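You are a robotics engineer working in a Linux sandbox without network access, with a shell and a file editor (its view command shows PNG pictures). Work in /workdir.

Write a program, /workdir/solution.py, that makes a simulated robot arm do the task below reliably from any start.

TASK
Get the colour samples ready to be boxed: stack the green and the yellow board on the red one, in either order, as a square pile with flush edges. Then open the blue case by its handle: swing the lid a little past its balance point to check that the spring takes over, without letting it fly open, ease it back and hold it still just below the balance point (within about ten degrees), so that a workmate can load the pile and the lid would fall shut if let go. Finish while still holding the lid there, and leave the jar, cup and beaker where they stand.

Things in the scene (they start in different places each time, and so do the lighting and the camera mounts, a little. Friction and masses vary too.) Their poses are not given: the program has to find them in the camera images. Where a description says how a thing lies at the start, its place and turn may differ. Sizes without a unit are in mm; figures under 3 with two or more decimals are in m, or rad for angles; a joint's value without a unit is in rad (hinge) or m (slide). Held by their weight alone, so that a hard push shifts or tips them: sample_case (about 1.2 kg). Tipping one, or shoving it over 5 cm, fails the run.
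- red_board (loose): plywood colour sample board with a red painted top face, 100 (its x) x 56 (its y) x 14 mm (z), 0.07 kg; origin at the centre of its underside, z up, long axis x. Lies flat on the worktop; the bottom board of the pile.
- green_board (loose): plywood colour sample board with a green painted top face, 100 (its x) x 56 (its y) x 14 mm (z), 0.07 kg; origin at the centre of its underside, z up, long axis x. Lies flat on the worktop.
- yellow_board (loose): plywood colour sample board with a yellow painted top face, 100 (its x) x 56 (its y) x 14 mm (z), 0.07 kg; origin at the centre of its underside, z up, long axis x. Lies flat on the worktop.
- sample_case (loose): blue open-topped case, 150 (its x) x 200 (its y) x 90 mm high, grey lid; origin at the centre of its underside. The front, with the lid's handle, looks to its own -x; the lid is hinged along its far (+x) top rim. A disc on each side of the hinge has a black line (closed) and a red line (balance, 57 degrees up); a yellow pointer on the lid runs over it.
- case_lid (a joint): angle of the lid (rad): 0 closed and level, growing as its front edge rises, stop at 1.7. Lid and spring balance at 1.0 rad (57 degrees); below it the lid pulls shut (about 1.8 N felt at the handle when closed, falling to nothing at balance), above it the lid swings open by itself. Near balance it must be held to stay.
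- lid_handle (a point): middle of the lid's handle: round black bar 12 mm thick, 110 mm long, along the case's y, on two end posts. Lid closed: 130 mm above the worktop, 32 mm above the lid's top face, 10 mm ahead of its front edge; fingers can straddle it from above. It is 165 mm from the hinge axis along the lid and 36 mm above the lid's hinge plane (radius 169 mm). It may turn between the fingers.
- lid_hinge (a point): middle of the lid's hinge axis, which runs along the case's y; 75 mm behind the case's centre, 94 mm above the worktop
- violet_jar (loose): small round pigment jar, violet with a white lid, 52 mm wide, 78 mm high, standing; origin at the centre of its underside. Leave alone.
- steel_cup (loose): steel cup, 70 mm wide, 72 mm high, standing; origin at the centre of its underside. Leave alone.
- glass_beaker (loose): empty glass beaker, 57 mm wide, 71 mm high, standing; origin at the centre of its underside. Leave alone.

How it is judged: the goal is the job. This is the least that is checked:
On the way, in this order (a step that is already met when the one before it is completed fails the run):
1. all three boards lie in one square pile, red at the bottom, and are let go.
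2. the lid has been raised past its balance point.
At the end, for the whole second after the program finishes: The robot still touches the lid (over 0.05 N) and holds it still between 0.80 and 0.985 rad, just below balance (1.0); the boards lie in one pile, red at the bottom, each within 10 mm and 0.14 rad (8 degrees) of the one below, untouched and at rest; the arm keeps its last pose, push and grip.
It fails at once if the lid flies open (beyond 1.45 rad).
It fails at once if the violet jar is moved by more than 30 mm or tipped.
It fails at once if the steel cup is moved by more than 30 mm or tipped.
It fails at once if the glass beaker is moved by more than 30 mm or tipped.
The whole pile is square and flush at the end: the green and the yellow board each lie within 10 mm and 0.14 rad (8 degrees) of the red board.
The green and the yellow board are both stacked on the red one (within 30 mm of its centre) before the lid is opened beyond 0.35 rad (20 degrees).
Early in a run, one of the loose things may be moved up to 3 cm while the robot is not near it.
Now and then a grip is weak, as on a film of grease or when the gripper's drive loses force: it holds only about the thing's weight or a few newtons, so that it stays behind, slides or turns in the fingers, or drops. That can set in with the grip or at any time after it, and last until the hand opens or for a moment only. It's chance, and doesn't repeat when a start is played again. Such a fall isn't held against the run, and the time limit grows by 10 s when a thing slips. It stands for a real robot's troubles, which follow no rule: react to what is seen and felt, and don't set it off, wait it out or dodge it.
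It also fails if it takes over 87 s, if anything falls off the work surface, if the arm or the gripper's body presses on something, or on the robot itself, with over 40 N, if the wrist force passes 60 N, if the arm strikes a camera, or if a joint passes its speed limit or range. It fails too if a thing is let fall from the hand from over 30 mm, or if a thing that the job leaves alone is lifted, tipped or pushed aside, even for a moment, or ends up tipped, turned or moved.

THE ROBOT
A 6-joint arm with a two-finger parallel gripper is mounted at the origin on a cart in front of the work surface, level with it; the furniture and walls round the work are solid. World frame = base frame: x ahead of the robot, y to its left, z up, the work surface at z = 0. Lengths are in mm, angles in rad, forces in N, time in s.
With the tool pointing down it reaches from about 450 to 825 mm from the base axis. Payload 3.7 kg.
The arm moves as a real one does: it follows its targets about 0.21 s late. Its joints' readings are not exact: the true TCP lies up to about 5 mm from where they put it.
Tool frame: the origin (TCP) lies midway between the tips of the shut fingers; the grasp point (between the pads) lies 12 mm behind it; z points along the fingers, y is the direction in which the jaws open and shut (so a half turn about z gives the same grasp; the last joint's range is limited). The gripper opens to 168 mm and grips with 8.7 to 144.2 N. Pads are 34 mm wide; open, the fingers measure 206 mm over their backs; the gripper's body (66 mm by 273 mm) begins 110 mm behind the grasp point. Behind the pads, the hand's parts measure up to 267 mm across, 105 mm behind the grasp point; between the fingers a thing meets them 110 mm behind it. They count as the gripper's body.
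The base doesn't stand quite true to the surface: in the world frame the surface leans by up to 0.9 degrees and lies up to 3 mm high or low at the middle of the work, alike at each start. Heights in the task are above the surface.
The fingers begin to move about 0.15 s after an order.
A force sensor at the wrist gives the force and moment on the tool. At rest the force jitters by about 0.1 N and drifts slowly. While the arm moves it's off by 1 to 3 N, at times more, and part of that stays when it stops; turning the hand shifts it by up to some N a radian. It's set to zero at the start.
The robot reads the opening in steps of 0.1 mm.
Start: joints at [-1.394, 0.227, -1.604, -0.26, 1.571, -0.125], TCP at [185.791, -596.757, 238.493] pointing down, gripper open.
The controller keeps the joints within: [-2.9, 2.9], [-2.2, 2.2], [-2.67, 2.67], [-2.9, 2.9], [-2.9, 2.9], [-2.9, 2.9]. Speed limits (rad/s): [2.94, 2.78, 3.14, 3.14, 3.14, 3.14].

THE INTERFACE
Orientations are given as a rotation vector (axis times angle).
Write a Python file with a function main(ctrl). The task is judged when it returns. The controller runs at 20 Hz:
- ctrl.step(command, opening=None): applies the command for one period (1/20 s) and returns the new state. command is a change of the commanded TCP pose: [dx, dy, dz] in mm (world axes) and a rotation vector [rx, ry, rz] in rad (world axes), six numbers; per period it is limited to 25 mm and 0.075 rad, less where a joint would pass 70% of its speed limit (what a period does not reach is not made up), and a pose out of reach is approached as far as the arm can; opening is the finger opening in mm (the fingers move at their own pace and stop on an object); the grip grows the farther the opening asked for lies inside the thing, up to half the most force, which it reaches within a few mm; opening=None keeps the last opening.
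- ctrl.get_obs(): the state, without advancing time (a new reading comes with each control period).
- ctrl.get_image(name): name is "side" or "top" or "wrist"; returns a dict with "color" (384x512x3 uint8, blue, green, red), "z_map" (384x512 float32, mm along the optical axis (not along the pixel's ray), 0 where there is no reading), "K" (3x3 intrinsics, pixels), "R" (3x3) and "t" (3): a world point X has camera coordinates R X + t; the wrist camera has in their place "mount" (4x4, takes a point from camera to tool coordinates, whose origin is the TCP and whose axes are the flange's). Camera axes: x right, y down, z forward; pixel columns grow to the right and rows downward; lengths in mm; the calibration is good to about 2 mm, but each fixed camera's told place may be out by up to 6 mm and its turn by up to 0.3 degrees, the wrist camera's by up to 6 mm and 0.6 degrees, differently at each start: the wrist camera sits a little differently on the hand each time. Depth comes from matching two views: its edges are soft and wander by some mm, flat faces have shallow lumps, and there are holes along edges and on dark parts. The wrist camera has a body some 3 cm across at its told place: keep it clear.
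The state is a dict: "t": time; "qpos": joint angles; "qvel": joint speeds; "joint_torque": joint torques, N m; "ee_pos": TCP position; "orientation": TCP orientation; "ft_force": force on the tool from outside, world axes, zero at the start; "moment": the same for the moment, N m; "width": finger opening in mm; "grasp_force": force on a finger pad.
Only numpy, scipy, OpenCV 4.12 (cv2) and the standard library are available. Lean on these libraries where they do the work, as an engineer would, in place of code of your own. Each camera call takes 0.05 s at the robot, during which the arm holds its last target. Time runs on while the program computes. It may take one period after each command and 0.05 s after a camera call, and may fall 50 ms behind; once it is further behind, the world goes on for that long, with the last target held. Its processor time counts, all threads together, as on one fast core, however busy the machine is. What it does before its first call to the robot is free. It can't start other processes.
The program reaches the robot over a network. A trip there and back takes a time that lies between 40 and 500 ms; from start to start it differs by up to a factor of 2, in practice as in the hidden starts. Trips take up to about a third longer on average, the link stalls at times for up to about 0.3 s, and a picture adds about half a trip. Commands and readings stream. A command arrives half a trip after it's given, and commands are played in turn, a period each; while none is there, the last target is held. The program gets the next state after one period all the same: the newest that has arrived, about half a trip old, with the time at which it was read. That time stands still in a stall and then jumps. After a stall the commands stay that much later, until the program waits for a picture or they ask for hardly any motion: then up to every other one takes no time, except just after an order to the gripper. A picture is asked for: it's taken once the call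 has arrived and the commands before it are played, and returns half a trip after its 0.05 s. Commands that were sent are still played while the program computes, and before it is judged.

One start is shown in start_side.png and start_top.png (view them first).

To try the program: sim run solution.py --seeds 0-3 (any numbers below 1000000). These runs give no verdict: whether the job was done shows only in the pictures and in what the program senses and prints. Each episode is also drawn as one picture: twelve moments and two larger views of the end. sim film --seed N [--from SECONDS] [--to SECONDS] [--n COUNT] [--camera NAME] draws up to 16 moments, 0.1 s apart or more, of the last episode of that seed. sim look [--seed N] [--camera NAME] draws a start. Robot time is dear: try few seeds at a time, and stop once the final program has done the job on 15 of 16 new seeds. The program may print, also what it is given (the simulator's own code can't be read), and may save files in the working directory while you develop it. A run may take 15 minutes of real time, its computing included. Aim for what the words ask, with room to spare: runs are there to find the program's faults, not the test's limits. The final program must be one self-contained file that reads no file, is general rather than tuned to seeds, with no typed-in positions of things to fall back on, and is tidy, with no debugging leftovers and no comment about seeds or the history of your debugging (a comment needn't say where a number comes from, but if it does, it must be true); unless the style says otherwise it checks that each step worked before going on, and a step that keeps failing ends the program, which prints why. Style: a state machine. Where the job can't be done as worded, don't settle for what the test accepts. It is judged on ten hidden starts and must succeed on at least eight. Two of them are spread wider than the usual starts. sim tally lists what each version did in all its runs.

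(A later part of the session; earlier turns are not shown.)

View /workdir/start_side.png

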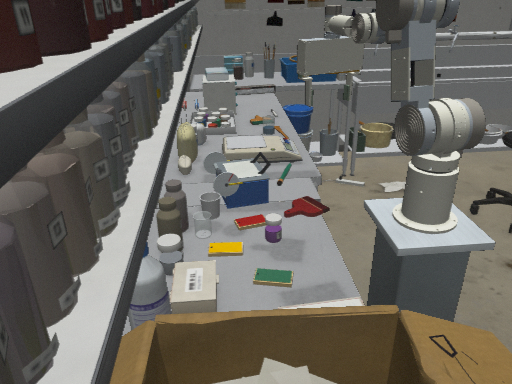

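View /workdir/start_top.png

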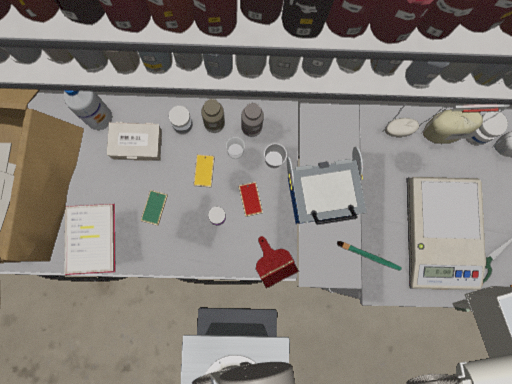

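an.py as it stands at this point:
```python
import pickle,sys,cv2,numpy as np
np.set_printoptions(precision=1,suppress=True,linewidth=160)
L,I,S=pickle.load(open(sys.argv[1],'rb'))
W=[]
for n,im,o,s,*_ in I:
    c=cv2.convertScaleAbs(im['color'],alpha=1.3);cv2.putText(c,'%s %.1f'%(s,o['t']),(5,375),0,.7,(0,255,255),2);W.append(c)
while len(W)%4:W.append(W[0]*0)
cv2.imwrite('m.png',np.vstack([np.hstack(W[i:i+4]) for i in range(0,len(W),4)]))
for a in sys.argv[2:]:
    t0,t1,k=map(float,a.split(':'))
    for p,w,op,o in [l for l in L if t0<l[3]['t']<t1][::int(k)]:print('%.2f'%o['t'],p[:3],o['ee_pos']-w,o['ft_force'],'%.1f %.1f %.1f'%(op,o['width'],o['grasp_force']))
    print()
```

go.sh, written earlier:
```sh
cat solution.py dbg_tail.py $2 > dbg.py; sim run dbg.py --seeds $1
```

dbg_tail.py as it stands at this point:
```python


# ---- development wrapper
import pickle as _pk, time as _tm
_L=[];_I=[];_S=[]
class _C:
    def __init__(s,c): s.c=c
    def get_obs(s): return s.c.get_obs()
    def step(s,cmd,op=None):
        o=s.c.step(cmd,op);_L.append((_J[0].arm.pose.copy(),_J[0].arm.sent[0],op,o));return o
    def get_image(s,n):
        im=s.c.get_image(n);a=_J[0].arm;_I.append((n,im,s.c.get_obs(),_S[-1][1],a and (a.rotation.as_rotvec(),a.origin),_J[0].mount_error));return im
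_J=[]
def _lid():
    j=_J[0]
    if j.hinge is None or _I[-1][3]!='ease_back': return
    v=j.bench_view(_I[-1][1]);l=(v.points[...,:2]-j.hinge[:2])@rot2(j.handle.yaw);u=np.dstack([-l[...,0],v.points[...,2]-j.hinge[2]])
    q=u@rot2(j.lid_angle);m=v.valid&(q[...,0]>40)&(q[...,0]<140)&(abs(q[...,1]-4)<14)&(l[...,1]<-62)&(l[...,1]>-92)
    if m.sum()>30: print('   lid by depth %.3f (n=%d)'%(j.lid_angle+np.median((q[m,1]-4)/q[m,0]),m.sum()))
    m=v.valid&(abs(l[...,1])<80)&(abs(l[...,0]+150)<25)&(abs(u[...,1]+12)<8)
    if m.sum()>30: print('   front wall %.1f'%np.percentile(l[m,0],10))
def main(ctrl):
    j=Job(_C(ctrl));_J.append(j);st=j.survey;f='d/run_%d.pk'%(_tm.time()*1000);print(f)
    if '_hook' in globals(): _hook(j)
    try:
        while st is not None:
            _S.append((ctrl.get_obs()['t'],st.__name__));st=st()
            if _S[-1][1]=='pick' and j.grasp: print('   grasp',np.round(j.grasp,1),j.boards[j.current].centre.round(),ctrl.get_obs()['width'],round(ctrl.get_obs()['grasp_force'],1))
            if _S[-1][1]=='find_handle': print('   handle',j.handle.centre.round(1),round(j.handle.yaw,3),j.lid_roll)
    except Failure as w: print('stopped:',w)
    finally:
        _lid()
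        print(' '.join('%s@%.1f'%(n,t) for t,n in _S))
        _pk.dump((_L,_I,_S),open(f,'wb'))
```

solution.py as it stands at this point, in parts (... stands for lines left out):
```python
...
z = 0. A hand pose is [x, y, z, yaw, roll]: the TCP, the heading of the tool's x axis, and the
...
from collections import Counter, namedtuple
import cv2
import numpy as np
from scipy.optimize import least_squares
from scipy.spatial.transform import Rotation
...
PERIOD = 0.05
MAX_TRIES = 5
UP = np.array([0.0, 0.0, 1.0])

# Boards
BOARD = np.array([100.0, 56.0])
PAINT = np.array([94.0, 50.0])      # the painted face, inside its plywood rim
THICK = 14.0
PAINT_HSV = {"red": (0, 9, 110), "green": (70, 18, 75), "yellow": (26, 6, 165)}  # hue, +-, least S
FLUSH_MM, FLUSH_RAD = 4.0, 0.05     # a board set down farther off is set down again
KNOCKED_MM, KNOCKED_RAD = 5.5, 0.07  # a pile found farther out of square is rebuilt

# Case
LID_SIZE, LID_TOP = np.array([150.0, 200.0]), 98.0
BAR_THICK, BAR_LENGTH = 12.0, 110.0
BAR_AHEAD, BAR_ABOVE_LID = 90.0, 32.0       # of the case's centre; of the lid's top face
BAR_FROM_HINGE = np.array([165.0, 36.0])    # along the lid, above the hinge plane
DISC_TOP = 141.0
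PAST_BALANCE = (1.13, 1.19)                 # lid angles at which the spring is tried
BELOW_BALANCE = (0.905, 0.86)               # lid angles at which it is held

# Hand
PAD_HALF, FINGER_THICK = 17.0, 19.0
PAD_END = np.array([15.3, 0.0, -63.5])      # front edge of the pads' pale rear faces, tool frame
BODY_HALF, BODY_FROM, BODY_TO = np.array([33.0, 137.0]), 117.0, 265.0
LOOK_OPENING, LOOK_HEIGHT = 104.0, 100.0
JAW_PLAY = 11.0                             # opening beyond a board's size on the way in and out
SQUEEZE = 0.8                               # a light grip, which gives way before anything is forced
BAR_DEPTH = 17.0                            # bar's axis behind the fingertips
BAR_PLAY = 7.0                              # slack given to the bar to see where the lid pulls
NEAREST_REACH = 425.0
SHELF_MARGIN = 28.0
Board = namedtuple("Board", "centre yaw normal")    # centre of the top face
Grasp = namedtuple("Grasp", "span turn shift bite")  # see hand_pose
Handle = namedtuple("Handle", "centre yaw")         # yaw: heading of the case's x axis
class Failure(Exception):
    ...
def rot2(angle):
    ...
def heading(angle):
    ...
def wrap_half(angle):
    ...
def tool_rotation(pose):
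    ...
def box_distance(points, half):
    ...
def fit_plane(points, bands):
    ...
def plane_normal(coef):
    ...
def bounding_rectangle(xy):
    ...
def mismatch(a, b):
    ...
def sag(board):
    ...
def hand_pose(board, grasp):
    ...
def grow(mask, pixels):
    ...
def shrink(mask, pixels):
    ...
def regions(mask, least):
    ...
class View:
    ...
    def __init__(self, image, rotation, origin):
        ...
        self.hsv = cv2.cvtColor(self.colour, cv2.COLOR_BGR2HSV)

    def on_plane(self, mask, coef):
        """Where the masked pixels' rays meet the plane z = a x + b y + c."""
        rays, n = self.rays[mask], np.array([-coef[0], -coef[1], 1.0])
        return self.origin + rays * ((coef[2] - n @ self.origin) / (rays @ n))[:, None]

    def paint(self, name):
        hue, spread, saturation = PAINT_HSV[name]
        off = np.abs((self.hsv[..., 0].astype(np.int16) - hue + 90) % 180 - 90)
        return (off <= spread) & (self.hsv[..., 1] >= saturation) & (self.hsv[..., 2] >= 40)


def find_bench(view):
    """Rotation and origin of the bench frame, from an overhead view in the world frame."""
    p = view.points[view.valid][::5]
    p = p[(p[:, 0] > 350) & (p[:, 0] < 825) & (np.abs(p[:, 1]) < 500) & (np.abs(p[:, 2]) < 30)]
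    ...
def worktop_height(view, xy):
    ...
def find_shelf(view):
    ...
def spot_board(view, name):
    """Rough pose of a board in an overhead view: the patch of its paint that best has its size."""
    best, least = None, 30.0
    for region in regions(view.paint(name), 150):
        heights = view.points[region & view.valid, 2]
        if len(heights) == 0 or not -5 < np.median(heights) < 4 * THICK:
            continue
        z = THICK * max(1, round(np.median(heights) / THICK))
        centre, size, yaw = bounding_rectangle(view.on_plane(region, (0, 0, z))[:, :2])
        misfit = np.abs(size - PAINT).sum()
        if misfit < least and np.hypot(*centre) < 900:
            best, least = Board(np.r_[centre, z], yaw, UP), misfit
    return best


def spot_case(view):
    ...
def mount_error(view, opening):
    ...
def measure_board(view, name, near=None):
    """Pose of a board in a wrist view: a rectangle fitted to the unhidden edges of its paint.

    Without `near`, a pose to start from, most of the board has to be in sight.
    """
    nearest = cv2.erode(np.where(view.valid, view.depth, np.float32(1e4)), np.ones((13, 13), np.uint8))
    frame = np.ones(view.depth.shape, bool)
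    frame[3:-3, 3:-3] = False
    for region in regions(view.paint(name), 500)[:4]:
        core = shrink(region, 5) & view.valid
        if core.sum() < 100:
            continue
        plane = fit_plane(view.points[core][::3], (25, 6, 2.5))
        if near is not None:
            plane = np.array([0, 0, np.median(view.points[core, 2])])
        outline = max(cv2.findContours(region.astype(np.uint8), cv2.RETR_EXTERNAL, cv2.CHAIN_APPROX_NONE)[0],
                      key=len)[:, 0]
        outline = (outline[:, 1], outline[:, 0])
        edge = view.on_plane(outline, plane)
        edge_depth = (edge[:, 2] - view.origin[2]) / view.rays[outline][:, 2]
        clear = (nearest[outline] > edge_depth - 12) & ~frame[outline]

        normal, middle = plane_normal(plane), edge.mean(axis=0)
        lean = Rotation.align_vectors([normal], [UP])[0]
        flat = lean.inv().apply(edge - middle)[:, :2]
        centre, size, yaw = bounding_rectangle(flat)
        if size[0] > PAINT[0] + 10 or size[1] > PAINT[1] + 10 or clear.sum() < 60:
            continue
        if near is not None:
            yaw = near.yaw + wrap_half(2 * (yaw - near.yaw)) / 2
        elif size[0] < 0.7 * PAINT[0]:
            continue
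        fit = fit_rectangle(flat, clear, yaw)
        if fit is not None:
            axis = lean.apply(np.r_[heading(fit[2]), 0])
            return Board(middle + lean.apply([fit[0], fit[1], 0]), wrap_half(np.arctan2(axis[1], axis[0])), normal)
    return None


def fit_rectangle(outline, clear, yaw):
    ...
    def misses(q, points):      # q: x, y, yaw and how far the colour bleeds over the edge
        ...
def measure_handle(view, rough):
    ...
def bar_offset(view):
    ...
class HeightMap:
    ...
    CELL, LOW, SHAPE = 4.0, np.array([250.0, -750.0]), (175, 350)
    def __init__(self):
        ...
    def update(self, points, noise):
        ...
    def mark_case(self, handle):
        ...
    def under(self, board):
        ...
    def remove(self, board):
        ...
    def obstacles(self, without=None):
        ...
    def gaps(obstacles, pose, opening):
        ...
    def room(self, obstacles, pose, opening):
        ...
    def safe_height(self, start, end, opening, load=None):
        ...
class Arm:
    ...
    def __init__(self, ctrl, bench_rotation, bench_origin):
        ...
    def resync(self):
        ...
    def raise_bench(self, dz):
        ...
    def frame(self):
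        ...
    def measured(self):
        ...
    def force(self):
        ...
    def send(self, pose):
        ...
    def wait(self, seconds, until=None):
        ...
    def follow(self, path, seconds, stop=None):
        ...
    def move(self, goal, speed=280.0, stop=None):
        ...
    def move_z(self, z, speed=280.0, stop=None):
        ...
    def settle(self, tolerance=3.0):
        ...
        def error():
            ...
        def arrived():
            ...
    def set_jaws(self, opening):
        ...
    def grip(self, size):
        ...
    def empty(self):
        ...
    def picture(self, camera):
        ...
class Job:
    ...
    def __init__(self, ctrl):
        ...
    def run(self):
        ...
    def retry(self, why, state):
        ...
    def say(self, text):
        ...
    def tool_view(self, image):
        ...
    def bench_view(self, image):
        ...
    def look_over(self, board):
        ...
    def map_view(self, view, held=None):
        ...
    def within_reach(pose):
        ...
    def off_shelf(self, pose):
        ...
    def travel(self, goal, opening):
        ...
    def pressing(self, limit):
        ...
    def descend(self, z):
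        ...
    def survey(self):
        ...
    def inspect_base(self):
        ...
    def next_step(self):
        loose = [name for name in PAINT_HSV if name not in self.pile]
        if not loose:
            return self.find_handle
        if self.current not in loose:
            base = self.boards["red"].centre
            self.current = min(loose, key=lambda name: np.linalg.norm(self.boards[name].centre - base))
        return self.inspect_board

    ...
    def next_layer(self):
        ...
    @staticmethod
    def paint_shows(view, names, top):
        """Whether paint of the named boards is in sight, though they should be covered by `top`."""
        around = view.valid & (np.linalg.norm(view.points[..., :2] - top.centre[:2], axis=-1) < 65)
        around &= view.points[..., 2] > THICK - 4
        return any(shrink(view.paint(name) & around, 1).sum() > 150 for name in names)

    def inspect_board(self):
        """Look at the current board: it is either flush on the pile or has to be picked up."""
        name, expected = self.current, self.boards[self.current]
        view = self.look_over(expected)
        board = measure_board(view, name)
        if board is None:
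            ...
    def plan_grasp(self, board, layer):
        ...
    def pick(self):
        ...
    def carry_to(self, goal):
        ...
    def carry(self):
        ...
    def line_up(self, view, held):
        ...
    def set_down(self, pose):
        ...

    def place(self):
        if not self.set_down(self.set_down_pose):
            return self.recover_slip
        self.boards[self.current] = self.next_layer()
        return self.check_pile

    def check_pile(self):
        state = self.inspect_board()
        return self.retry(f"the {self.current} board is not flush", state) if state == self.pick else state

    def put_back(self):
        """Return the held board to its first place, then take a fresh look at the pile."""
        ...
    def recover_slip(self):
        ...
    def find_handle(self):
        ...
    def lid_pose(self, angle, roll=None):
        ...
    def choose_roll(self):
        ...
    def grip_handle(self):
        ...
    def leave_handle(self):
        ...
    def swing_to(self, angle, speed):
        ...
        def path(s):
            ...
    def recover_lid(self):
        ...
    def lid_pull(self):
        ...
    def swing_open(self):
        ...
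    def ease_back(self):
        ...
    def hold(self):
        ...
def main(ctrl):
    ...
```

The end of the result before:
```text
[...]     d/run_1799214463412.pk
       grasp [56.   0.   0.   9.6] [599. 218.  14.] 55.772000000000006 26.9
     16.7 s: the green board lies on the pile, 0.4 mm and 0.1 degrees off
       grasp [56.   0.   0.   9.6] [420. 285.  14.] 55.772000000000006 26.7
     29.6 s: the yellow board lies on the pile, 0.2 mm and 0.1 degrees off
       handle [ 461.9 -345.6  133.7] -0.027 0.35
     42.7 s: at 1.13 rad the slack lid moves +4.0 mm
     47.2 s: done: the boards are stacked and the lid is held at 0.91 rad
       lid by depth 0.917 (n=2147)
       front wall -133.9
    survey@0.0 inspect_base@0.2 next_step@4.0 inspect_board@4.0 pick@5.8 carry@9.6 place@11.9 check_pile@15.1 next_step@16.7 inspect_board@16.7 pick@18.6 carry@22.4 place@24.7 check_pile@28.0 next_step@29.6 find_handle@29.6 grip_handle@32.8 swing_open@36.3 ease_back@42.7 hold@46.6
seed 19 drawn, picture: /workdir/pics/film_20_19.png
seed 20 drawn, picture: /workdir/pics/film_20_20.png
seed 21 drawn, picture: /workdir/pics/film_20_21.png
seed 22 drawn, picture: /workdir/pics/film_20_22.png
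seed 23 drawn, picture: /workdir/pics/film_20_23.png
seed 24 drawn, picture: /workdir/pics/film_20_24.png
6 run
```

```bash
cd /workdir; sed -i "s|f='d/run_%d.pk'%(_tm.time()\*1000)|import os;f='d/run_%s.pk'%os.urandom(3).hex()|" dbg_tail.py; for s in $(seq 40 69); do sim look --seed $s --camera top >/dev/null; done; cat > c.py <<'E'
import cv2,numpy as np,glob
F=sorted(glob.glob('pics/look*'),key=lambda f:int(f[10:-4]))
rows=[]
for f in F:
    c=cv2.GaussianBlur(cv2.imread(f),(3,3),0)[120:275,125:320];h=cv2.cvtColor(c,cv2.COLOR_BGR2HSV).astype(int);ch=c.max(2).astype(int)-c.min(2);T=np.median(c.reshape(-1,3),0);r=list(T)
    for hue,sp in((26,8),(72,20),(0,10)):
        m=(abs((h[...,0]-hue+90)%180-90)<=sp)&(h[...,1]>50);m=cv2.erode(m.astype('u1'),np.ones((9,9)))
        n,l,st,ce=cv2.connectedComponentsWithStats(m)
        k=[i for i in range(1,n) if st[i,4]>60 and not(hue==0 and ce[i,0]>135 and ce[i,1]>115)]
        m=l==k[0] if k else m>0
        r+=[*np.median(h[m],0),np.median(ch[m])/T.max()*100]
    rows.append(r)
R=np.array(rows);np.set_printoptions(precision=0,suppress=True,linewidth=150)
print('table bgr | yellow h s v c | green | red');print(R[np.argsort(R[:,4])][:14]);print(R.min(0));print(np.median(R,0));print(R.max(0))
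E
python3 c.py
python3 - <<'E'
import pickle,glob,cv2,numpy as np
for f in glob.glob('/workdir/d/run*'):
  try: L,I,S=pickle.load(open(f,'rb'))
  except: continue
  for n,im,o,s,*_ in I:
    if s in('inspect_board','check_pile','carry'):
        c=cv2.GaussianBlur(im['color'],(3,3),0);h=cv2.cvtColor(c,cv2.COLOR_BGR2HSV).astype(int);ch=c.max(2).astype(int)-c.min(2)
        T=np.median(h[:300,:,2]);y=(abs(h[...,0]-24)<8)&(h[...,1]>60);y[:100]=0;y[:,:140]=0;y[:,330:]=0;y[315:]=0
        core=cv2.erode(y.astype('u1'),np.ones((17,17)))>0;rim=(cv2.erode(y.astype('u1'),np.ones((3,3)))>0)
        print(f[-8:],s,T,*(('yellow',np.median(h[core],0),np.percentile(ch[core],[5,50])/T) if core.sum()>500 else ('ply',np.percentile(h[rim],[50,95],axis=0).tolist(),np.percentile(ch[rim],[50,95])/T)))
E
```

```text
table bgr | yellow h s v c | green | red
[[162. 157. 154.  23. 147. 180.  64.  81.  78. 118.  22.   0. 140. 145.  49.]
 [163. 158. 155.  23. 151. 205.  75.  79.  73. 116.  20.   0. 147. 157.  55.]
 [160. 155. 155.  23. 154. 179.  68.  80.  82. 120.  24.   0. 153. 143.  54.]
 [155. 152. 152.  23. 154. 194.  75.  77.  87. 123.  27.   0. 146. 156.  57.]
 [166. 164. 164.  23. 155. 199.  73.  78.  78. 118.  22.   0. 151. 163.  58.]
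 [153. 151. 150.  23. 156. 189.  76.  77.  77. 102.  20.   0. 154. 148.  59.]
 [157. 153. 153.  23. 156. 194.  76.  78.  80. 122.  24.   0. 156. 160.  62.]
 [151. 149. 150.  22. 159. 181.  75.  75.  81. 120.  25.   1. 155. 146.  59.]
 [151. 145. 143.  24. 159. 176.  73.  82.  83. 101.  22.   0. 156. 141.  58.]
 [153. 151. 151.  22. 160. 190.  78.  76.  81. 116.  24.   0. 154. 141.  56.]
 [166. 165. 166.  23. 160. 214.  81.  74.  82. 128.  25.   1. 153. 155.  56.]
 [166. 163. 165.  23. 161. 197.  75.  76.  88. 130.  27.   1. 164. 172.  66.]
 [148. 143. 143.  23. 161. 170.  72.  77.  84. 110.  24.   0. 155. 135.  55.]
 [157. 155. 155.  23. 162. 182.  73.  76.  88. 123.  27.   1. 163. 158.  64.]]
[143. 142. 142.  22. 147. 170.  64.  73.  73.  97.  20.   0. 140. 134.  49.]
[156. 155. 155.  23. 180. 193.  85.  77. 102. 116.  28.   1. 194. 153.  72.]
[172. 167. 171.  25. 188. 214.  96.  82. 114. 130.  34.   1. 200. 176.  82.]
91602.pk inspect_board 120.0 yellow [ 23. 255. 150.] [1.225 1.25 ]
91602.pk carry 124.0 yellow [ 23. 255. 155.] [1.23387097 1.25      ]
91602.pk inspect_board 117.0 yellow [ 23. 255. 148.] [1.24786325 1.26495726]
91602.pk inspect_board 124.0 ply [[20.0, 106.0, 159.0], [20.0, 118.0, 175.0]] [0.52419355 0.56451613]
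91602.pk carry 128.0 yellow [ 23. 255. 159.] [1.2265625 1.2421875]
91602.pk inspect_board 122.0 ply [[20.0, 108.0, 148.0], [20.0, 126.0, 170.0]] [0.5        0.55737705]
91609.pk inspect_board 127.0 yellow [ 25. 255. 177.] [1.36220472 1.39370079]
91609.pk carry 128.0 yellow [ 24. 255. 179.] [1.375     1.3984375]
91609.pk inspect_board 129.0 yellow [ 25. 255. 181.] [1.37209302 1.40310078]
91609.pk inspect_board 127.0 ply [[21.0, 114.0, 146.0], [22.0, 121.0, 158.84999999999997]] [0.51181102 0.55905512]
91609.pk carry 128.0 yellow [ 25. 255. 184.] [1.421875 1.4375  ]
91609.pk inspect_board 133.0 ply [[21.0, 112.0, 154.0], [22.0, 119.0, 169.0]] [0.5037594  0.56390977]
63099.pk inspect_board 139.0 yellow [ 20.  79. 117.] [0.23741007 0.25899281]
63099.pk carry 140.0 ply [[21.0, 122.0, 175.0], [22.0, 130.0, 195.0]] [0.59285714 0.66428571]
63099.pk check_pile 131.0 ply [[20.0, 126.0, 160.0], [21.0, 134.0, 177.0]] [0.59541985 0.66412214]
63099.pk inspect_board 128.0 yellow [ 23. 255. 173.] [1.3359375 1.3515625]
63099.pk carry 130.0 yellow [ 23. 255. 178.] [1.34615385 1.36923077]
63099.pk check_pile 127.0 yellow [ 23. 255. 172.] [1.33858268 1.35433071]
63412.pk inspect_board 136.0 ply [[19.0, 108.0, 163.0], [20.0, 123.94999999999993, 180.0]] [0.50735294 0.55882353]
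63412.pk carry 138.0 ply [[20.0, 103.0, 162.0], [20.0, 110.0, 179.0]] [0.48550725 0.52173913]
63412.pk check_pile 131.0 ply [[19.0, 108.0, 156.0], [20.0, 121.0, 172.0]] [0.50381679 0.55725191]
63412.pk inspect_board 130.0 yellow [ 25. 255. 161.] [1.22307692 1.23846154]
63412.pk carry 130.0 yellow [ 25. 255. 159.] [1.20769231 1.22307692]
63412.pk check_pile 127.0 yellow [ 25. 255. 156.] [1.20472441 1.22834646]
58075.pk inspect_board 117.0 ply [[20.0, 111.0, 139.0], [20.0, 115.0, 164.0]] [0.51282051 0.61538462]
58075.pk carry 130.0 ply [[20.0, 110.0, 154.0], [21.0, 115.0, 168.0]] [0.5        0.56153846]
58075.pk check_pile 124.0 ply [[20.0, 110.0, 143.0], [20.0, 114.0, 159.0]] [0.49193548 0.56451613]
58075.pk inspect_board 122.0 yellow [ 23. 255. 165.] [1.31967213 1.35245902]
58075.pk carry 121.0 yellow [ 23. 255. 169.] [1.36363636 1.39669421]
58075.pk check_pile 118.0 yellow [ 23. 255. 166.] [1.37288136 1.40677966]
```

```bash
cd /workdir; python3 - <<'E'
s=open('solution.py').read()
def rep(a,b):
    global s
    assert s.count(a)==1,a
    s=s.replace(a,b)
rep('''    def paint(self, name):
        hue, spread, saturation = PAINT_HSV[name]
        off = np.abs((self.hsv[..., 0].astype(np.int16) - hue + 90) % 180 - 90)
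        return (off <= spread) & (self.hsv[..., 1] >= saturation) & (self.hsv[..., 2] >= 40)
''','''    def paint(self, name, paleness=1.0):
        hue, spread, saturation = PAINT_HSV[name]
        off = np.abs((self.hsv[..., 0].astype(np.int16) - hue + 90) % 180 - 90)
        return (off <= spread) & (self.hsv[..., 1] >= saturation * paleness) & (self.hsv[..., 2] >= 40)

    def patches(self, name, least):
        """Regions of a board's paint, allowing for more and more glare."""
        for paleness in (1.0, 0.8, 0.62):
            yield from regions(self.paint(name, paleness), least)
''')
rep("regions(view.paint(name), 150)","view.patches(name, 150)")
rep("regions(view.paint(name), 500)[:4]","view.patches(name, 500)")
rep('"yellow": (26, 6, 165)','"yellow": (25, 7, 170)')
rep('"green": (70, 18, 75)','"green": (72, 20, 75)')
open('solution.py','w').write(s)
E
python3 t1.py | grep -E "red|b[0-3] " | cut -c1-220; rm d/run*; sh go.sh 19-21
```

```text
   red (array([460.38,  28.14,  14.  ]), np.float64(0.0))   green (array([622.14,  64.18,  14.  ]), np.float64(-0.78))   yellow (array([487.48, 188.47,  14.  ]), np.float64(-0.34))0.19737454
   red (array([464.31,  57.34,  14.  ]), np.float64(-0.01))   green (array([564.08, 257.77,  14.  ]), np.float64(0.08))   yellow (array([540.98, 155.8 ,  14.  ]), np.float64(0.25))0.17287820999999992
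   red (array([474.9, 115. ,  14. ]), np.float64(-0.17))   green (array([673.2 , 173.58,  14.  ]), np.float64(-0.52))   yellow (array([543.41, 277.64,  14.  ]), np.float64(0.56))0.17275221000000007
   red (array([528.05, -31.85,  14.  ]), np.float64(-0.01))   green (array([581.95, 239.11,  14.  ]), np.float64(0.07))   yellow (array([441.78, 241.15,  14.  ]), np.float64(0.55))0.15975300000000003
   red (array([585.62, -14.42,  14.  ]), np.float64(-0.07))   green (array([444.87, 173.69,  14.  ]), np.float64(-0.16))   yellow (array([619.37, 157.91,  14.  ]), np.float64(-0.01))0.17802203999999988
   red (array([514.49, -14.03,  14.  ]), np.float64(-0.42))   green (array([591.3 , 292.02,  14.  ]), np.float64(-0.39))   yellow (array([447.02, 202.72,  14.  ]), np.float64(0.59))0.20228318999999972
   red (array([582.46, -44.68,  14.  ]), np.float64(-0.36))   green (array([575.28, 171.46,  14.  ]), np.float64(0.26))   yellow (array([507.71, 290.35,  14.  ]), np.float64(0.9))0.1698873799999996
   red (array([533.88,  -7.84,  14.  ]), np.float64(-0.01))   green (array([396.69, 205.48,  14.  ]), np.float64(-0.67))   yellow (array([630.29, 176.54,  14.  ]), np.float64(0.58))0.16981212
   size [115.47  95.99]   size [88.85 49.18]b0 red Board(centre=array([470.58,  51.85,  11.46]), yaw=np.float64(-0.00979685668435848), normal=array([ 0.  , -0.01,  1.  ]))
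   size [92.55 48.92]b0 green Board(centre=array([562.07, 232.46,  12.03]), yaw=np.float64(0.06585193899213992), normal=array([-0.  , -0.01,  1.  ]))
   size [93.67 50.05]b0 yellow Board(centre=array([547.74, 149.78,  11.78]), yaw=np.float64(0.23991205760129275), normal=array([-0., -0.,  1.]))
   size [54.99 27.63]   size [54.99 27.66]   size [55.08 27.96]b1 red None
   size [92.81 49.08]b1 green Board(centre=array([562.22, 231.64,  10.79]), yaw=np.float64(0.06467463609715529), normal=array([-0., -0.,  1.]))
   size [93.73 49.94]b1 yellow Board(centre=array([547.87, 149.  ,  10.68]), yaw=np.float64(0.23907474714299326), normal=array([-0., -0.,  1.]))
   size [69.94 49.37]b2 red Board(centre=array([471.01,  51.31,  11.16]), yaw=np.float64(-0.010526984558328012), normal=array([-0.01, -0.  ,  1.  ]))
   size [92.83 49.14]b2 green Board(centre=array([562.63, 231.67,  11.63]), yaw=np.float64(0.0655831860849343), normal=array([-0.01,  0.  ,  1.  ]))
   size [93.76 49.96]b2 yellow Board(centre=array([548.25, 149.02,  11.45]), yaw=np.float64(0.23948132534249855), normal=array([-0.01, -0.  ,  1.  ]))
   size [93.26 50.13]b3 red Board(centre=array([470.17,  51.81,   9.2 ]), yaw=np.float64(-0.01228809702148359), normal=array([ 0., -0.,  1.]))
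   size [68.32 49.15]b3 green Board(centre=array([561.87, 231.71,   9.62]), yaw=np.float64(0.06618519991094218), normal=array([-0., -0.,  1.]))
   size [93.51 49.94]b3 yellow Board(centre=array([547.38, 149.06,   9.56]), yaw=np.float64(0.239021064801066), normal=array([-0., -0.,  1.]))
seed 19: ran (49.94 s, 0.68 s of it while the program computed)
  peaks (forces smoothed over 0.04 s; joint_speed as a share of its limit): {'wrist_N': 10.04, 'joint_speed': 0.41}
    d/run_514896.pk
       grasp [56.   0.   0.   9.5] [511. 182.  14.] 55.772000000000006 27.0
     17.5 s: the green board lies on the pile, 0.7 mm and 0.1 degrees off
       grasp [56.   0.   0.   9.6] [575. 283.  14.] 55.772000000000006 27.4
     30.6 s: the yellow board lies on the pile, 0.5 mm and 0.2 degrees off
       handle [ 489.5 -156.   132.6] -0.109 0.35
     48.5 s: done: the boards are stacked and the lid is held at 0.91 rad
       lid by depth 0.897 (n=2198)
       front wall -137.6
    survey@0.0 inspect_base@0.3 next_step@4.6 inspect_board@4.6 pick@6.5 carry@10.2 place@12.4 check_pile@15.6 next_step@17.5 inspect_board@17.5 pick@19.6 carry@23.2 place@25.9 check_pile@29.1 next_step@30.6 find_handle@30.6 grip_handle@34.1 swing_open@37.6 ease_back@44.1 hold@48.0
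seed 20: ran (52.53 s, 0.74 s of it while the program computed)
  peaks (forces smoothed over 0.04 s; joint_speed as a share of its limit): {'wrist_N': 10.93, 'joint_speed': 0.4}
    d/run_3e2ad8.pk
       grasp [56.   0.   0.   9.9] [686.  84.  14.] 55.772000000000006 27.3
     17.1 s: the green board lies on the pile, 0.7 mm and 0.1 degrees off
       grasp [56.   0.   0.   9.6] [449. 270.  14.] 55.772000000000006 27.0
     29.6 s: the yellow board lies on the pile, 0.6 mm and 0.1 degrees off
       handle [ 463.1 -336.6  129.8] 0.044 0.35
     43.7 s: at 1.13 rad the slack lid moves +0.2 mm
     51.1 s: done: the boards are stacked and the lid is held at 0.91 rad
       lid by depth 0.918 (n=2359)
       front wall -132.9
    survey@0.0 inspect_base@0.2 next_step@4.1 inspect_board@4.2 pick@6.2 carry@9.8 place@12.5 check_pile@15.5 next_step@17.1 inspect_board@17.1 pick@18.7 carry@22.4 place@24.8 check_pile@27.9 next_step@29.6 find_handle@29.6 grip_handle@33.7 swing_open@37.2 ease_back@46.6 hold@50.5
seed 21: ran (49.1 s, 0.68 s of it while the program computed)
  peaks (forces smoothed over 0.04 s; joint_speed as a share of its limit): {'wrist_N': 10.03, 'joint_speed': 0.35}
    d/run_d7e91f.pk
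       grasp [56.   0.   0.   9.8] [514. 194.  14.] 55.772000000000006 27.4
     16.3 s: the yellow board lies on the pile, 0.8 mm and 0.3 degrees off
       grasp [56.   0.   0.   9.7] [634.  83.  14.] 55.772000000000006 27.4
     29.0 s: the green board lies on the pile, 0.6 mm and 0.2 degrees off
     32.1 s: the case has moved; trying again
       handle [ 498.  -197.6  132.4] -0.006 0.0
       handle [ 498.8 -197.3  132.7] 0.005 0.39999999999999997
     47.7 s: done: the boards are stacked and the lid is held at 0.91 rad
       lid by depth 0.904 (n=1949)
       front wall -139.5
    survey@0.0 inspect_base@0.2 next_step@3.9 inspect_board@3.9 pick@5.5 carry@9.2 place@11.5 check_pile@14.7 next_step@16.3 inspect_board@16.3 pick@18.3 carry@21.8 place@24.4 check_pile@27.5 next_step@29.0 find_handle@29.0 find_handle@32.1 grip_handle@33.3 swing_open@36.8 ease_back@43.3 hold@47.1
seed 19 drawn, picture: /workdir/pics/film_23_19.png
seed 20 drawn, picture: /workdir/pics/film_23_20.png
seed 21 drawn, picture: /workdir/pics/film_23_21.png
3 run
```

```bash
cd /workdir; python3 an.py d/run_3e2ad8.pk 41.5:51:4; python3 -c "
import pickle,cv2,numpy as np
from solution import *
L,I,S=pickle.load(open('d/run_3e2ad8.pk','rb'))
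W=[i for i in I if i[3] in('swing_open','ease_back')]
print([bar_offset(View(i[1],i[1]['mount'][:3,:3],i[1]['mount'][:3,3]-i[5])) for i in W])
cv2.imwrite('m.png',np.hstack([cv2.resize(i[1]['color'][60:320,140:300],None,fx=2,fy=2) for i in W]))"
```

View /workdir/m.png

```text
41.53 [ 596.  -330.7  242.4] [-1.6 -0.7  0.5] [-3.9  0.5  5.9] 11.2 11.5 17.8
41.73 [ 596.  -330.7  242.4] [ 0.1 -0.6  1.1] [-3.3  0.6  6.2] 11.2 11.5 17.8
42.09 [ 596.  -330.7  242.4] [ 0.4 -0.6  1.2] [-3.5  0.6  5.9] 19.0 11.5 17.8
42.23 [ 596.  -330.7  242.4] [ 0.3 -0.4  0.8] [ 0.   0.1 -0.3] 19.0 16.1 0.0
42.50 [ 596.  -330.7  242.4] [ 0.3 -0.2  0.4] [ 0.   0.1 -0.1] 19.0 19.0 0.0
42.69 [ 596.  -330.7  242.4] [ 0.2 -0.3  0.4] [ 0.1  0.  -0.1] 19.0 19.0 0.0
42.89 [ 596.  -330.7  242.4] [ 0.2 -0.4  0.4] [ 0.2  0.1 -0.2] 19.0 19.0 0.0
43.26 [ 596.  -330.7  242.4] [ 0.1 -0.3  0.3] [-0.1  0.1 -0.1] 11.2 19.0 0.0
43.47 [ 596.  -330.7  242.4] [ 0.1 -0.3  0.2] [-0.3  0.4  0.3] 11.2 12.1 0.6
43.67 [ 596.  -330.7  242.4] [ 0.  -0.3  0.1] [-0.   0.2  0.1] 11.2 11.5 17.8
43.86 [ 596.6 -330.7  242.5] [-0.6 -0.3  0. ] [0.  0.2 0.1] 11.2 11.5 17.8
44.07 [ 600.3 -330.5  243.3] [-3.9 -0.4 -0.7] [-1.8 -0.1  3.5] 11.2 11.5 17.8
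44.27 [ 604.5 -330.3  244.1] [-4.4 -0.5 -0.2] [-3.7  1.4  6.4] 11.2 11.5 17.8
44.47 [ 605.9 -330.3  244.4] [-1.7 -0.5  0.6] [-4.1  1.   9.5] 11.2 11.5 17.8
44.67 [ 605.9 -330.3  244.4] [ 0.2 -0.4  1.2] [-4.   1.3  9.9] 11.2 11.5 17.8
45.03 [ 605.9 -330.3  244.4] [ 0.5 -0.4  1.3] [-3.8  1.3  9.4] 19.0 11.5 17.8
45.23 [ 605.9 -330.3  244.4] [ 0.1 -0.2 -0. ] [0.2 0.3 0.3] 19.0 18.7 0.1
45.43 [ 605.9 -330.3  244.4] [ 0.1 -0.2 -0.1] [0.3 0.1 0.4] 19.0 19.0 0.1
45.64 [ 605.9 -330.3  244.4] [ 0.1 -0.2 -0.1] [0.2 0.1 0.3] 19.0 19.0 0.1
46.00 [ 605.9 -330.3  244.4] [ 0.1 -0.2 -0.1] [0.3 0.  0.3] 11.2 19.0 0.1
46.20 [ 605.9 -330.3  244.4] [ 0.1 -0.2 -0. ] [0.5 0.4 1.1] 11.2 17.8 0.3
46.40 [ 605.9 -330.3  244.4] [ 0.1 -0.2 -0.1] [0.2 0.1 0.2] 11.2 11.7 17.4
46.60 [ 605.9 -330.3  244.4] [ 0.1 -0.2 -0.1] [0.1 0.1 0.2] 11.2 11.5 17.8
46.81 [ 604.3 -330.3  244.1] [ 1.6 -0.2  0.2] [-0.8  0.5  3.3] 11.2 11.5 17.8
47.00 [ 600.2 -330.5  243.3] [ 4.5 -0.1  0.5] [-0.9  1.5  6. ] 11.2 11.5 17.8
47.20 [ 594.2 -330.8  242. ] [6.3 0.  0.5] [ 2.2 -1.  -0.9] 11.2 11.5 17.7
47.40 [ 587.2 -331.1  240.1] [7.7 0.3 1.5] [ 2.1  0.4 -2.4] 11.2 11.5 17.8
47.60 [ 579.8 -331.4  237.8] [ 8.5 -0.   3. ] [ 2.4  0.1 -2.3] 11.2 11.5 17.8
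47.80 [ 572.7 -331.7  235.3] [ 8.3 -0.1  3.4] [ 2.1  0.6 -1.8] 11.2 11.5 17.8
48.00 [ 566.7 -332.   232.8] [ 7.3 -0.2  3.4] [ 2.5  0.2 -2.8] 11.2 11.5 17.8
48.20 [ 562.4 -332.2  230.8] [ 5.5 -0.3  2.9] [ 1.9  0.4 -2. ] 11.2 11.5 17.8
48.40 [ 560.3 -332.3  229.9] [ 3.  -0.4  1.9] [ 1.6  0.  -2.5] 11.2 11.5 17.8
48.60 [ 560.2 -332.3  229.8] [ 0.7 -0.5  0.8] [ 2.1 -0.  -2.1] 11.2 11.5 17.8
48.98 [ 560.2 -332.3  229.8] [ 0.1 -0.5  0.6] [ 1.6 -0.2 -1.6] 19.0 11.5 17.8
49.17 [ 560.2 -332.3  229.8] [ 0.  -0.5  0.5] [-0.3  0.  -0.9] 19.0 18.1 0.3
49.38 [ 560.2 -332.3  229.8] [ 0.  -0.5  0.5] [-0.3  0.1 -0.7] 19.0 19.0 0.2
49.58 [ 560.2 -332.3  229.8] [ 0.  -0.5  0.5] [-0.2 -0.1 -0.7] 19.0 19.0 0.2
49.77 [ 560.2 -332.3  229.8] [ 0.  -0.5  0.5] [-0.2  0.1 -0.5] 19.0 19.0 0.2
50.14 [ 560.2 -332.3  229.8] [ 0.  -0.5  0.5] [-0.2  0.1 -0.7] 11.2 19.0 0.2
50.34 [ 560.2 -332.3  229.8] [-0.  -0.6  0.6] [-0.8 -0.1  0.1] 11.2 11.7 14.4
50.54 [ 560.2 -332.3  229.8] [-0.  -0.6  0.6] [-0.8 -0.   0.1] 11.2 11.5 17.8
50.74 [ 560.2 -332.3  229.8] [-0.  -0.6  0.6] [-0.7 -0.1  0.1] 11.2 11.5 17.8
50.92 [ 560.2 -332.3  229.8] [ 0.  -0.6  0.6] [-0.7 -0.1  0.1] 11.2 11.5 17.8

[np.float64(0.25), np.float64(0.0), np.float64(0.0), np.float64(-3.5), np.float64(0.25), np.float64(3.5)]
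```

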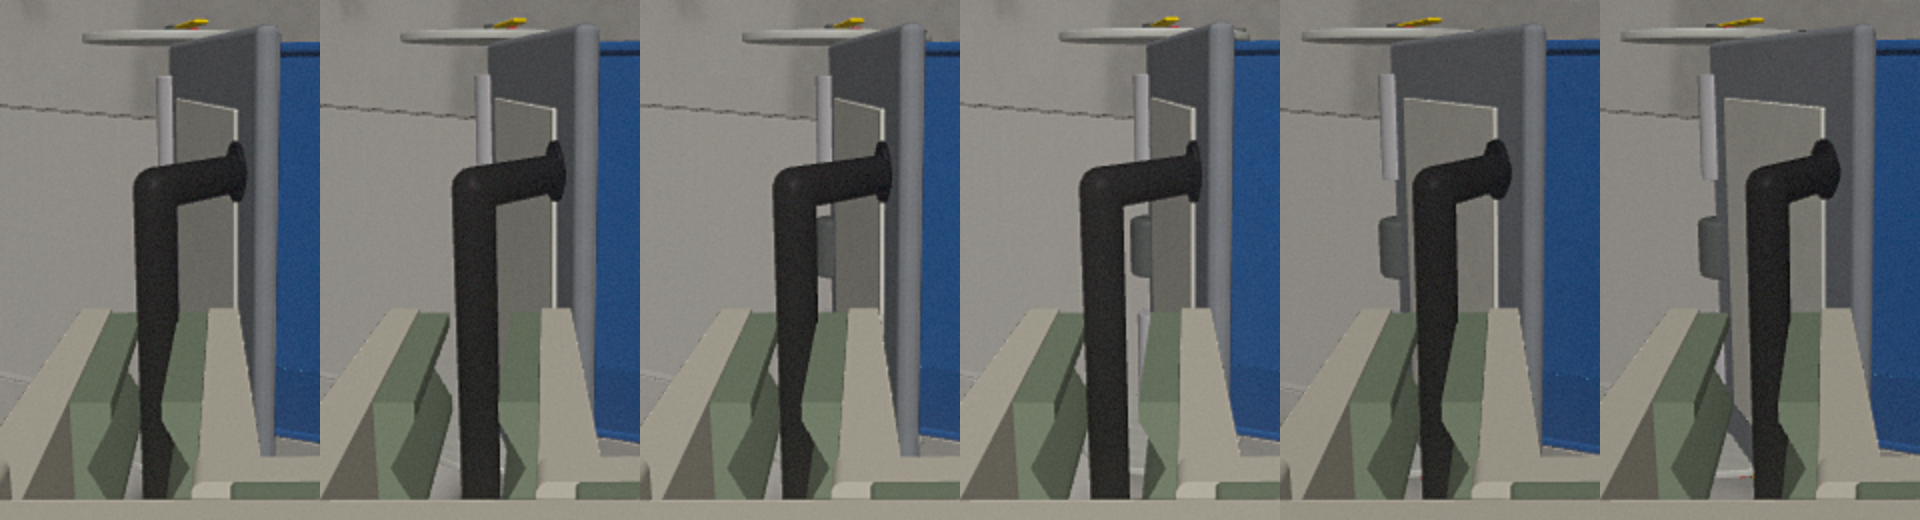

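```bash
cd /workdir; sed -i 's/PAST_BALANCE = (1.13, 1.19) /PAST_BALANCE = (1.15, 1.22) /' solution.py
cat > hk.py <<'E'
def _hook(j):
    c=j.ctrl;step=c.step;st=dict(until=0,done=set())
    def s(cmd,op=None):
        t=c.get_obs()['t'];name=_S[-1][1]
        if name=='carry' and len(j.pile) in DROP and len(j.pile) not in st['done']:
            d=np.linalg.norm(j.arm.pose[:2]-j.boards['red'].centre[:2])
            if d<DROP[len(j.pile)]: st['done'].add(len(j.pile));st['until']=t+.35
        if name=='swing_open' and LID and 'l' not in st['done'] and j.lid_angle>LID: st['done'].add('l');st['until']=t+.7
        return step(cmd,op+5 if t<st['until'] else op)
    c.step=s
    if ROLL: j.choose_roll=lambda:ROLL
    if KNOCK:
        cp=j.check_pile;pl=j.place
        def place():
            if 'k' not in st['done']: j.set_down_pose=j.set_down_pose+[0,9,0,.12,0]
            return pl()
        def check_pile():
            if 'k' in st['done']: return cp()
            st['done'].add('k');j.look_over(j.boards[j.current]);j.pile.append(j.current);return j.next_step
        j.place=place;j.check_pile=check_pile
E
run(){ (echo "$2"; cat hk.py) > h.py; sh go.sh $1 h.py; }
run 26 "DROP={1:85,2:85};LID=0;ROLL=0;KNOCK=0"
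run 30 "DROP={2:60};LID=0.2;ROLL=0.9;KNOCK=0"
run 35 "DROP={};LID=0;ROLL=0;KNOCK=1"
```

```text
seed 26: ran (71.83 s, 0.84 s of it while the program computed)
  peaks (forces smoothed over 0.04 s; joint_speed as a share of its limit): {'wrist_N': 9.11, 'joint_speed': 0.43}
    d/run_684fbb.pk
       grasp [56.   0.   0.   9.7] [554. 154.  14.] 55.772000000000006 26.9
     11.5 s: the yellow board slipped; trying again
     13.2 s: the yellow board lies off to one side; trying again
       grasp [100.   -1.6  -9.   12.8] [459.  94.  22.] 99.86399999999999 27.0
     27.7 s: the yellow board lies on the pile, 3.4 mm and 0.1 degrees off
       grasp [56.   0.   0.   9.8] [551. 275.  14.] 55.772000000000006 27.3
     36.4 s: the green board slipped; trying again
       grasp [100.   -1.6   0.    9.7] [441.  98.  14.] 99.86399999999999 26.3
     51.0 s: the green board lies on the pile, 0.9 mm and 0.1 degrees off
     54.1 s: the case has moved; trying again
       handle [ 485.5 -327.1  134. ] 0.126 0.0
       handle [ 486.1 -327.5  134.3] 0.117 0.44999999999999996
     70.4 s: done: the boards are stacked and the lid is held at 0.91 rad
       lid by depth 0.914 (n=1895)
       front wall -132.6
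    survey@0.0 inspect_base@0.2 next_step@3.6 inspect_board@3.6 pick@5.5 carry@9.3 recover_slip@11.5 inspect_board@11.5 inspect_board@13.2 pick@14.3 carry@19.2 place@21.1 check_pile@24.3 next_step@27.7 inspect_board@27.7 pick@29.8 carry@33.6 recover_slip@36.4 inspect_board@36.4 pick@37.7 carry@42.7 place@44.6 check_pile@47.8 next_step@51.0 find_handle@51.0 find_handle@54.1 grip_handle@55.5 swing_open@59.3 ease_back@65.9 hold@69.8
seed 26 drawn, picture: /workdir/pics/film_24_26.png
1 run
seed 30: ran (73.08 s, 0.93 s of it while the program computed)
  peaks (forces smoothed over 0.04 s; joint_speed as a share of its limit): {'wrist_N': 8.95, 'joint_speed': 0.42}
    d/run_054471.pk
       grasp [56.   0.   0.   9.9] [602.  78.  15.] 55.918 27.9
     17.0 s: the green board lies on the pile, 0.2 mm and 0.0 degrees off
       grasp [56.   0.   0.   9.9] [550. 278.  15.] 55.918 27.9
     26.4 s: the yellow board slipped; trying again
     28.0 s: the yellow board lies off to one side; trying again
       grasp [100.    1.6   9.   11.7] [558.  32.  28.] 99.86399999999999 25.7
     43.3 s: the yellow board is not flush; trying again
       grasp [56.   0.   0.   9.8] [589. -34.  43.] 55.918 27.8
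     53.6 s: the yellow board lies on the pile, 0.6 mm and 0.0 degrees off
       handle [ 463.9 -280.8  132. ] -0.04 0.9
     71.7 s: done: the boards are stacked and the lid is held at 0.91 rad
       lid by depth 0.878 (n=569)
       front wall -127.8
    survey@0.0 inspect_base@0.3 next_step@4.2 inspect_board@4.2 pick@6.0 carry@9.9 place@12.0 check_pile@15.2 next_step@17.0 inspect_board@17.0 pick@19.4 carry@23.2 recover_slip@26.4 inspect_board@26.4 inspect_board@28.0 pick@29.3 carry@34.4 place@36.6 check_pile@40.0 pick@43.3 carry@46.8 place@48.7 check_pile@52.0 next_step@53.6 find_handle@53.6 grip_handle@56.6 swing_open@60.1 ease_back@66.9 hold@71.0
seed 30 drawn, picture: /workdir/pics/film_25_30.png
1 run
seed 35: ran (85.01 s, 0.94 s of it while the program computed)
  peaks (forces smoothed over 0.04 s; joint_speed as a share of its limit): {'wrist_N': 10.65, 'joint_speed': 0.45}
    d/run_8d5651.pk
       grasp [56.   0.   0.   9.6] [529. 212.  14.] 55.772000000000006 27.4
       grasp [56.   0.   0.   9.7] [569.  64.  14.] 55.772000000000006 27.5
     28.8 s: the pile is out of square; trying again
       grasp [56.   0.   0.   9.5] [406. 144.  28.] 55.772000000000006 27.2
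     48.6 s: the yellow board lies on the pile, 1.0 mm and 0.0 degrees off
       grasp [56.   0.   0.   9.7] [569.  64.  14.] 55.772000000000006 27.5
     64.7 s: the green board lies on the pile, 0.3 mm and 0.1 degrees off
       handle [ 513.4 -229.9  134.4] 0.252 0.5999999999999999
     83.6 s: done: the boards are stacked and the lid is held at 0.91 rad
       lid by depth 0.923 (n=1206)
       front wall -133.9
    survey@0.0 inspect_base@0.2 next_step@3.9 inspect_board@3.9 pick@6.1 carry@9.9 place@14.1 check_pile@17.5 next_step@19.4 inspect_board@19.4 pick@22.0 carry@25.7 put_back@28.8 inspect_board@33.5 pick@36.8 carry@40.5 place@43.7 check_pile@46.9 next_step@48.6 inspect_board@48.6 pick@51.3 carry@55.1 place@59.7 check_pile@63.1 next_step@64.7 find_handle@64.7 grip_handle@68.5 swing_open@72.2 ease_back@78.9 hold@83.0
seed 35 drawn, picture: /workdir/pics/film_26_35.png
1 run
```

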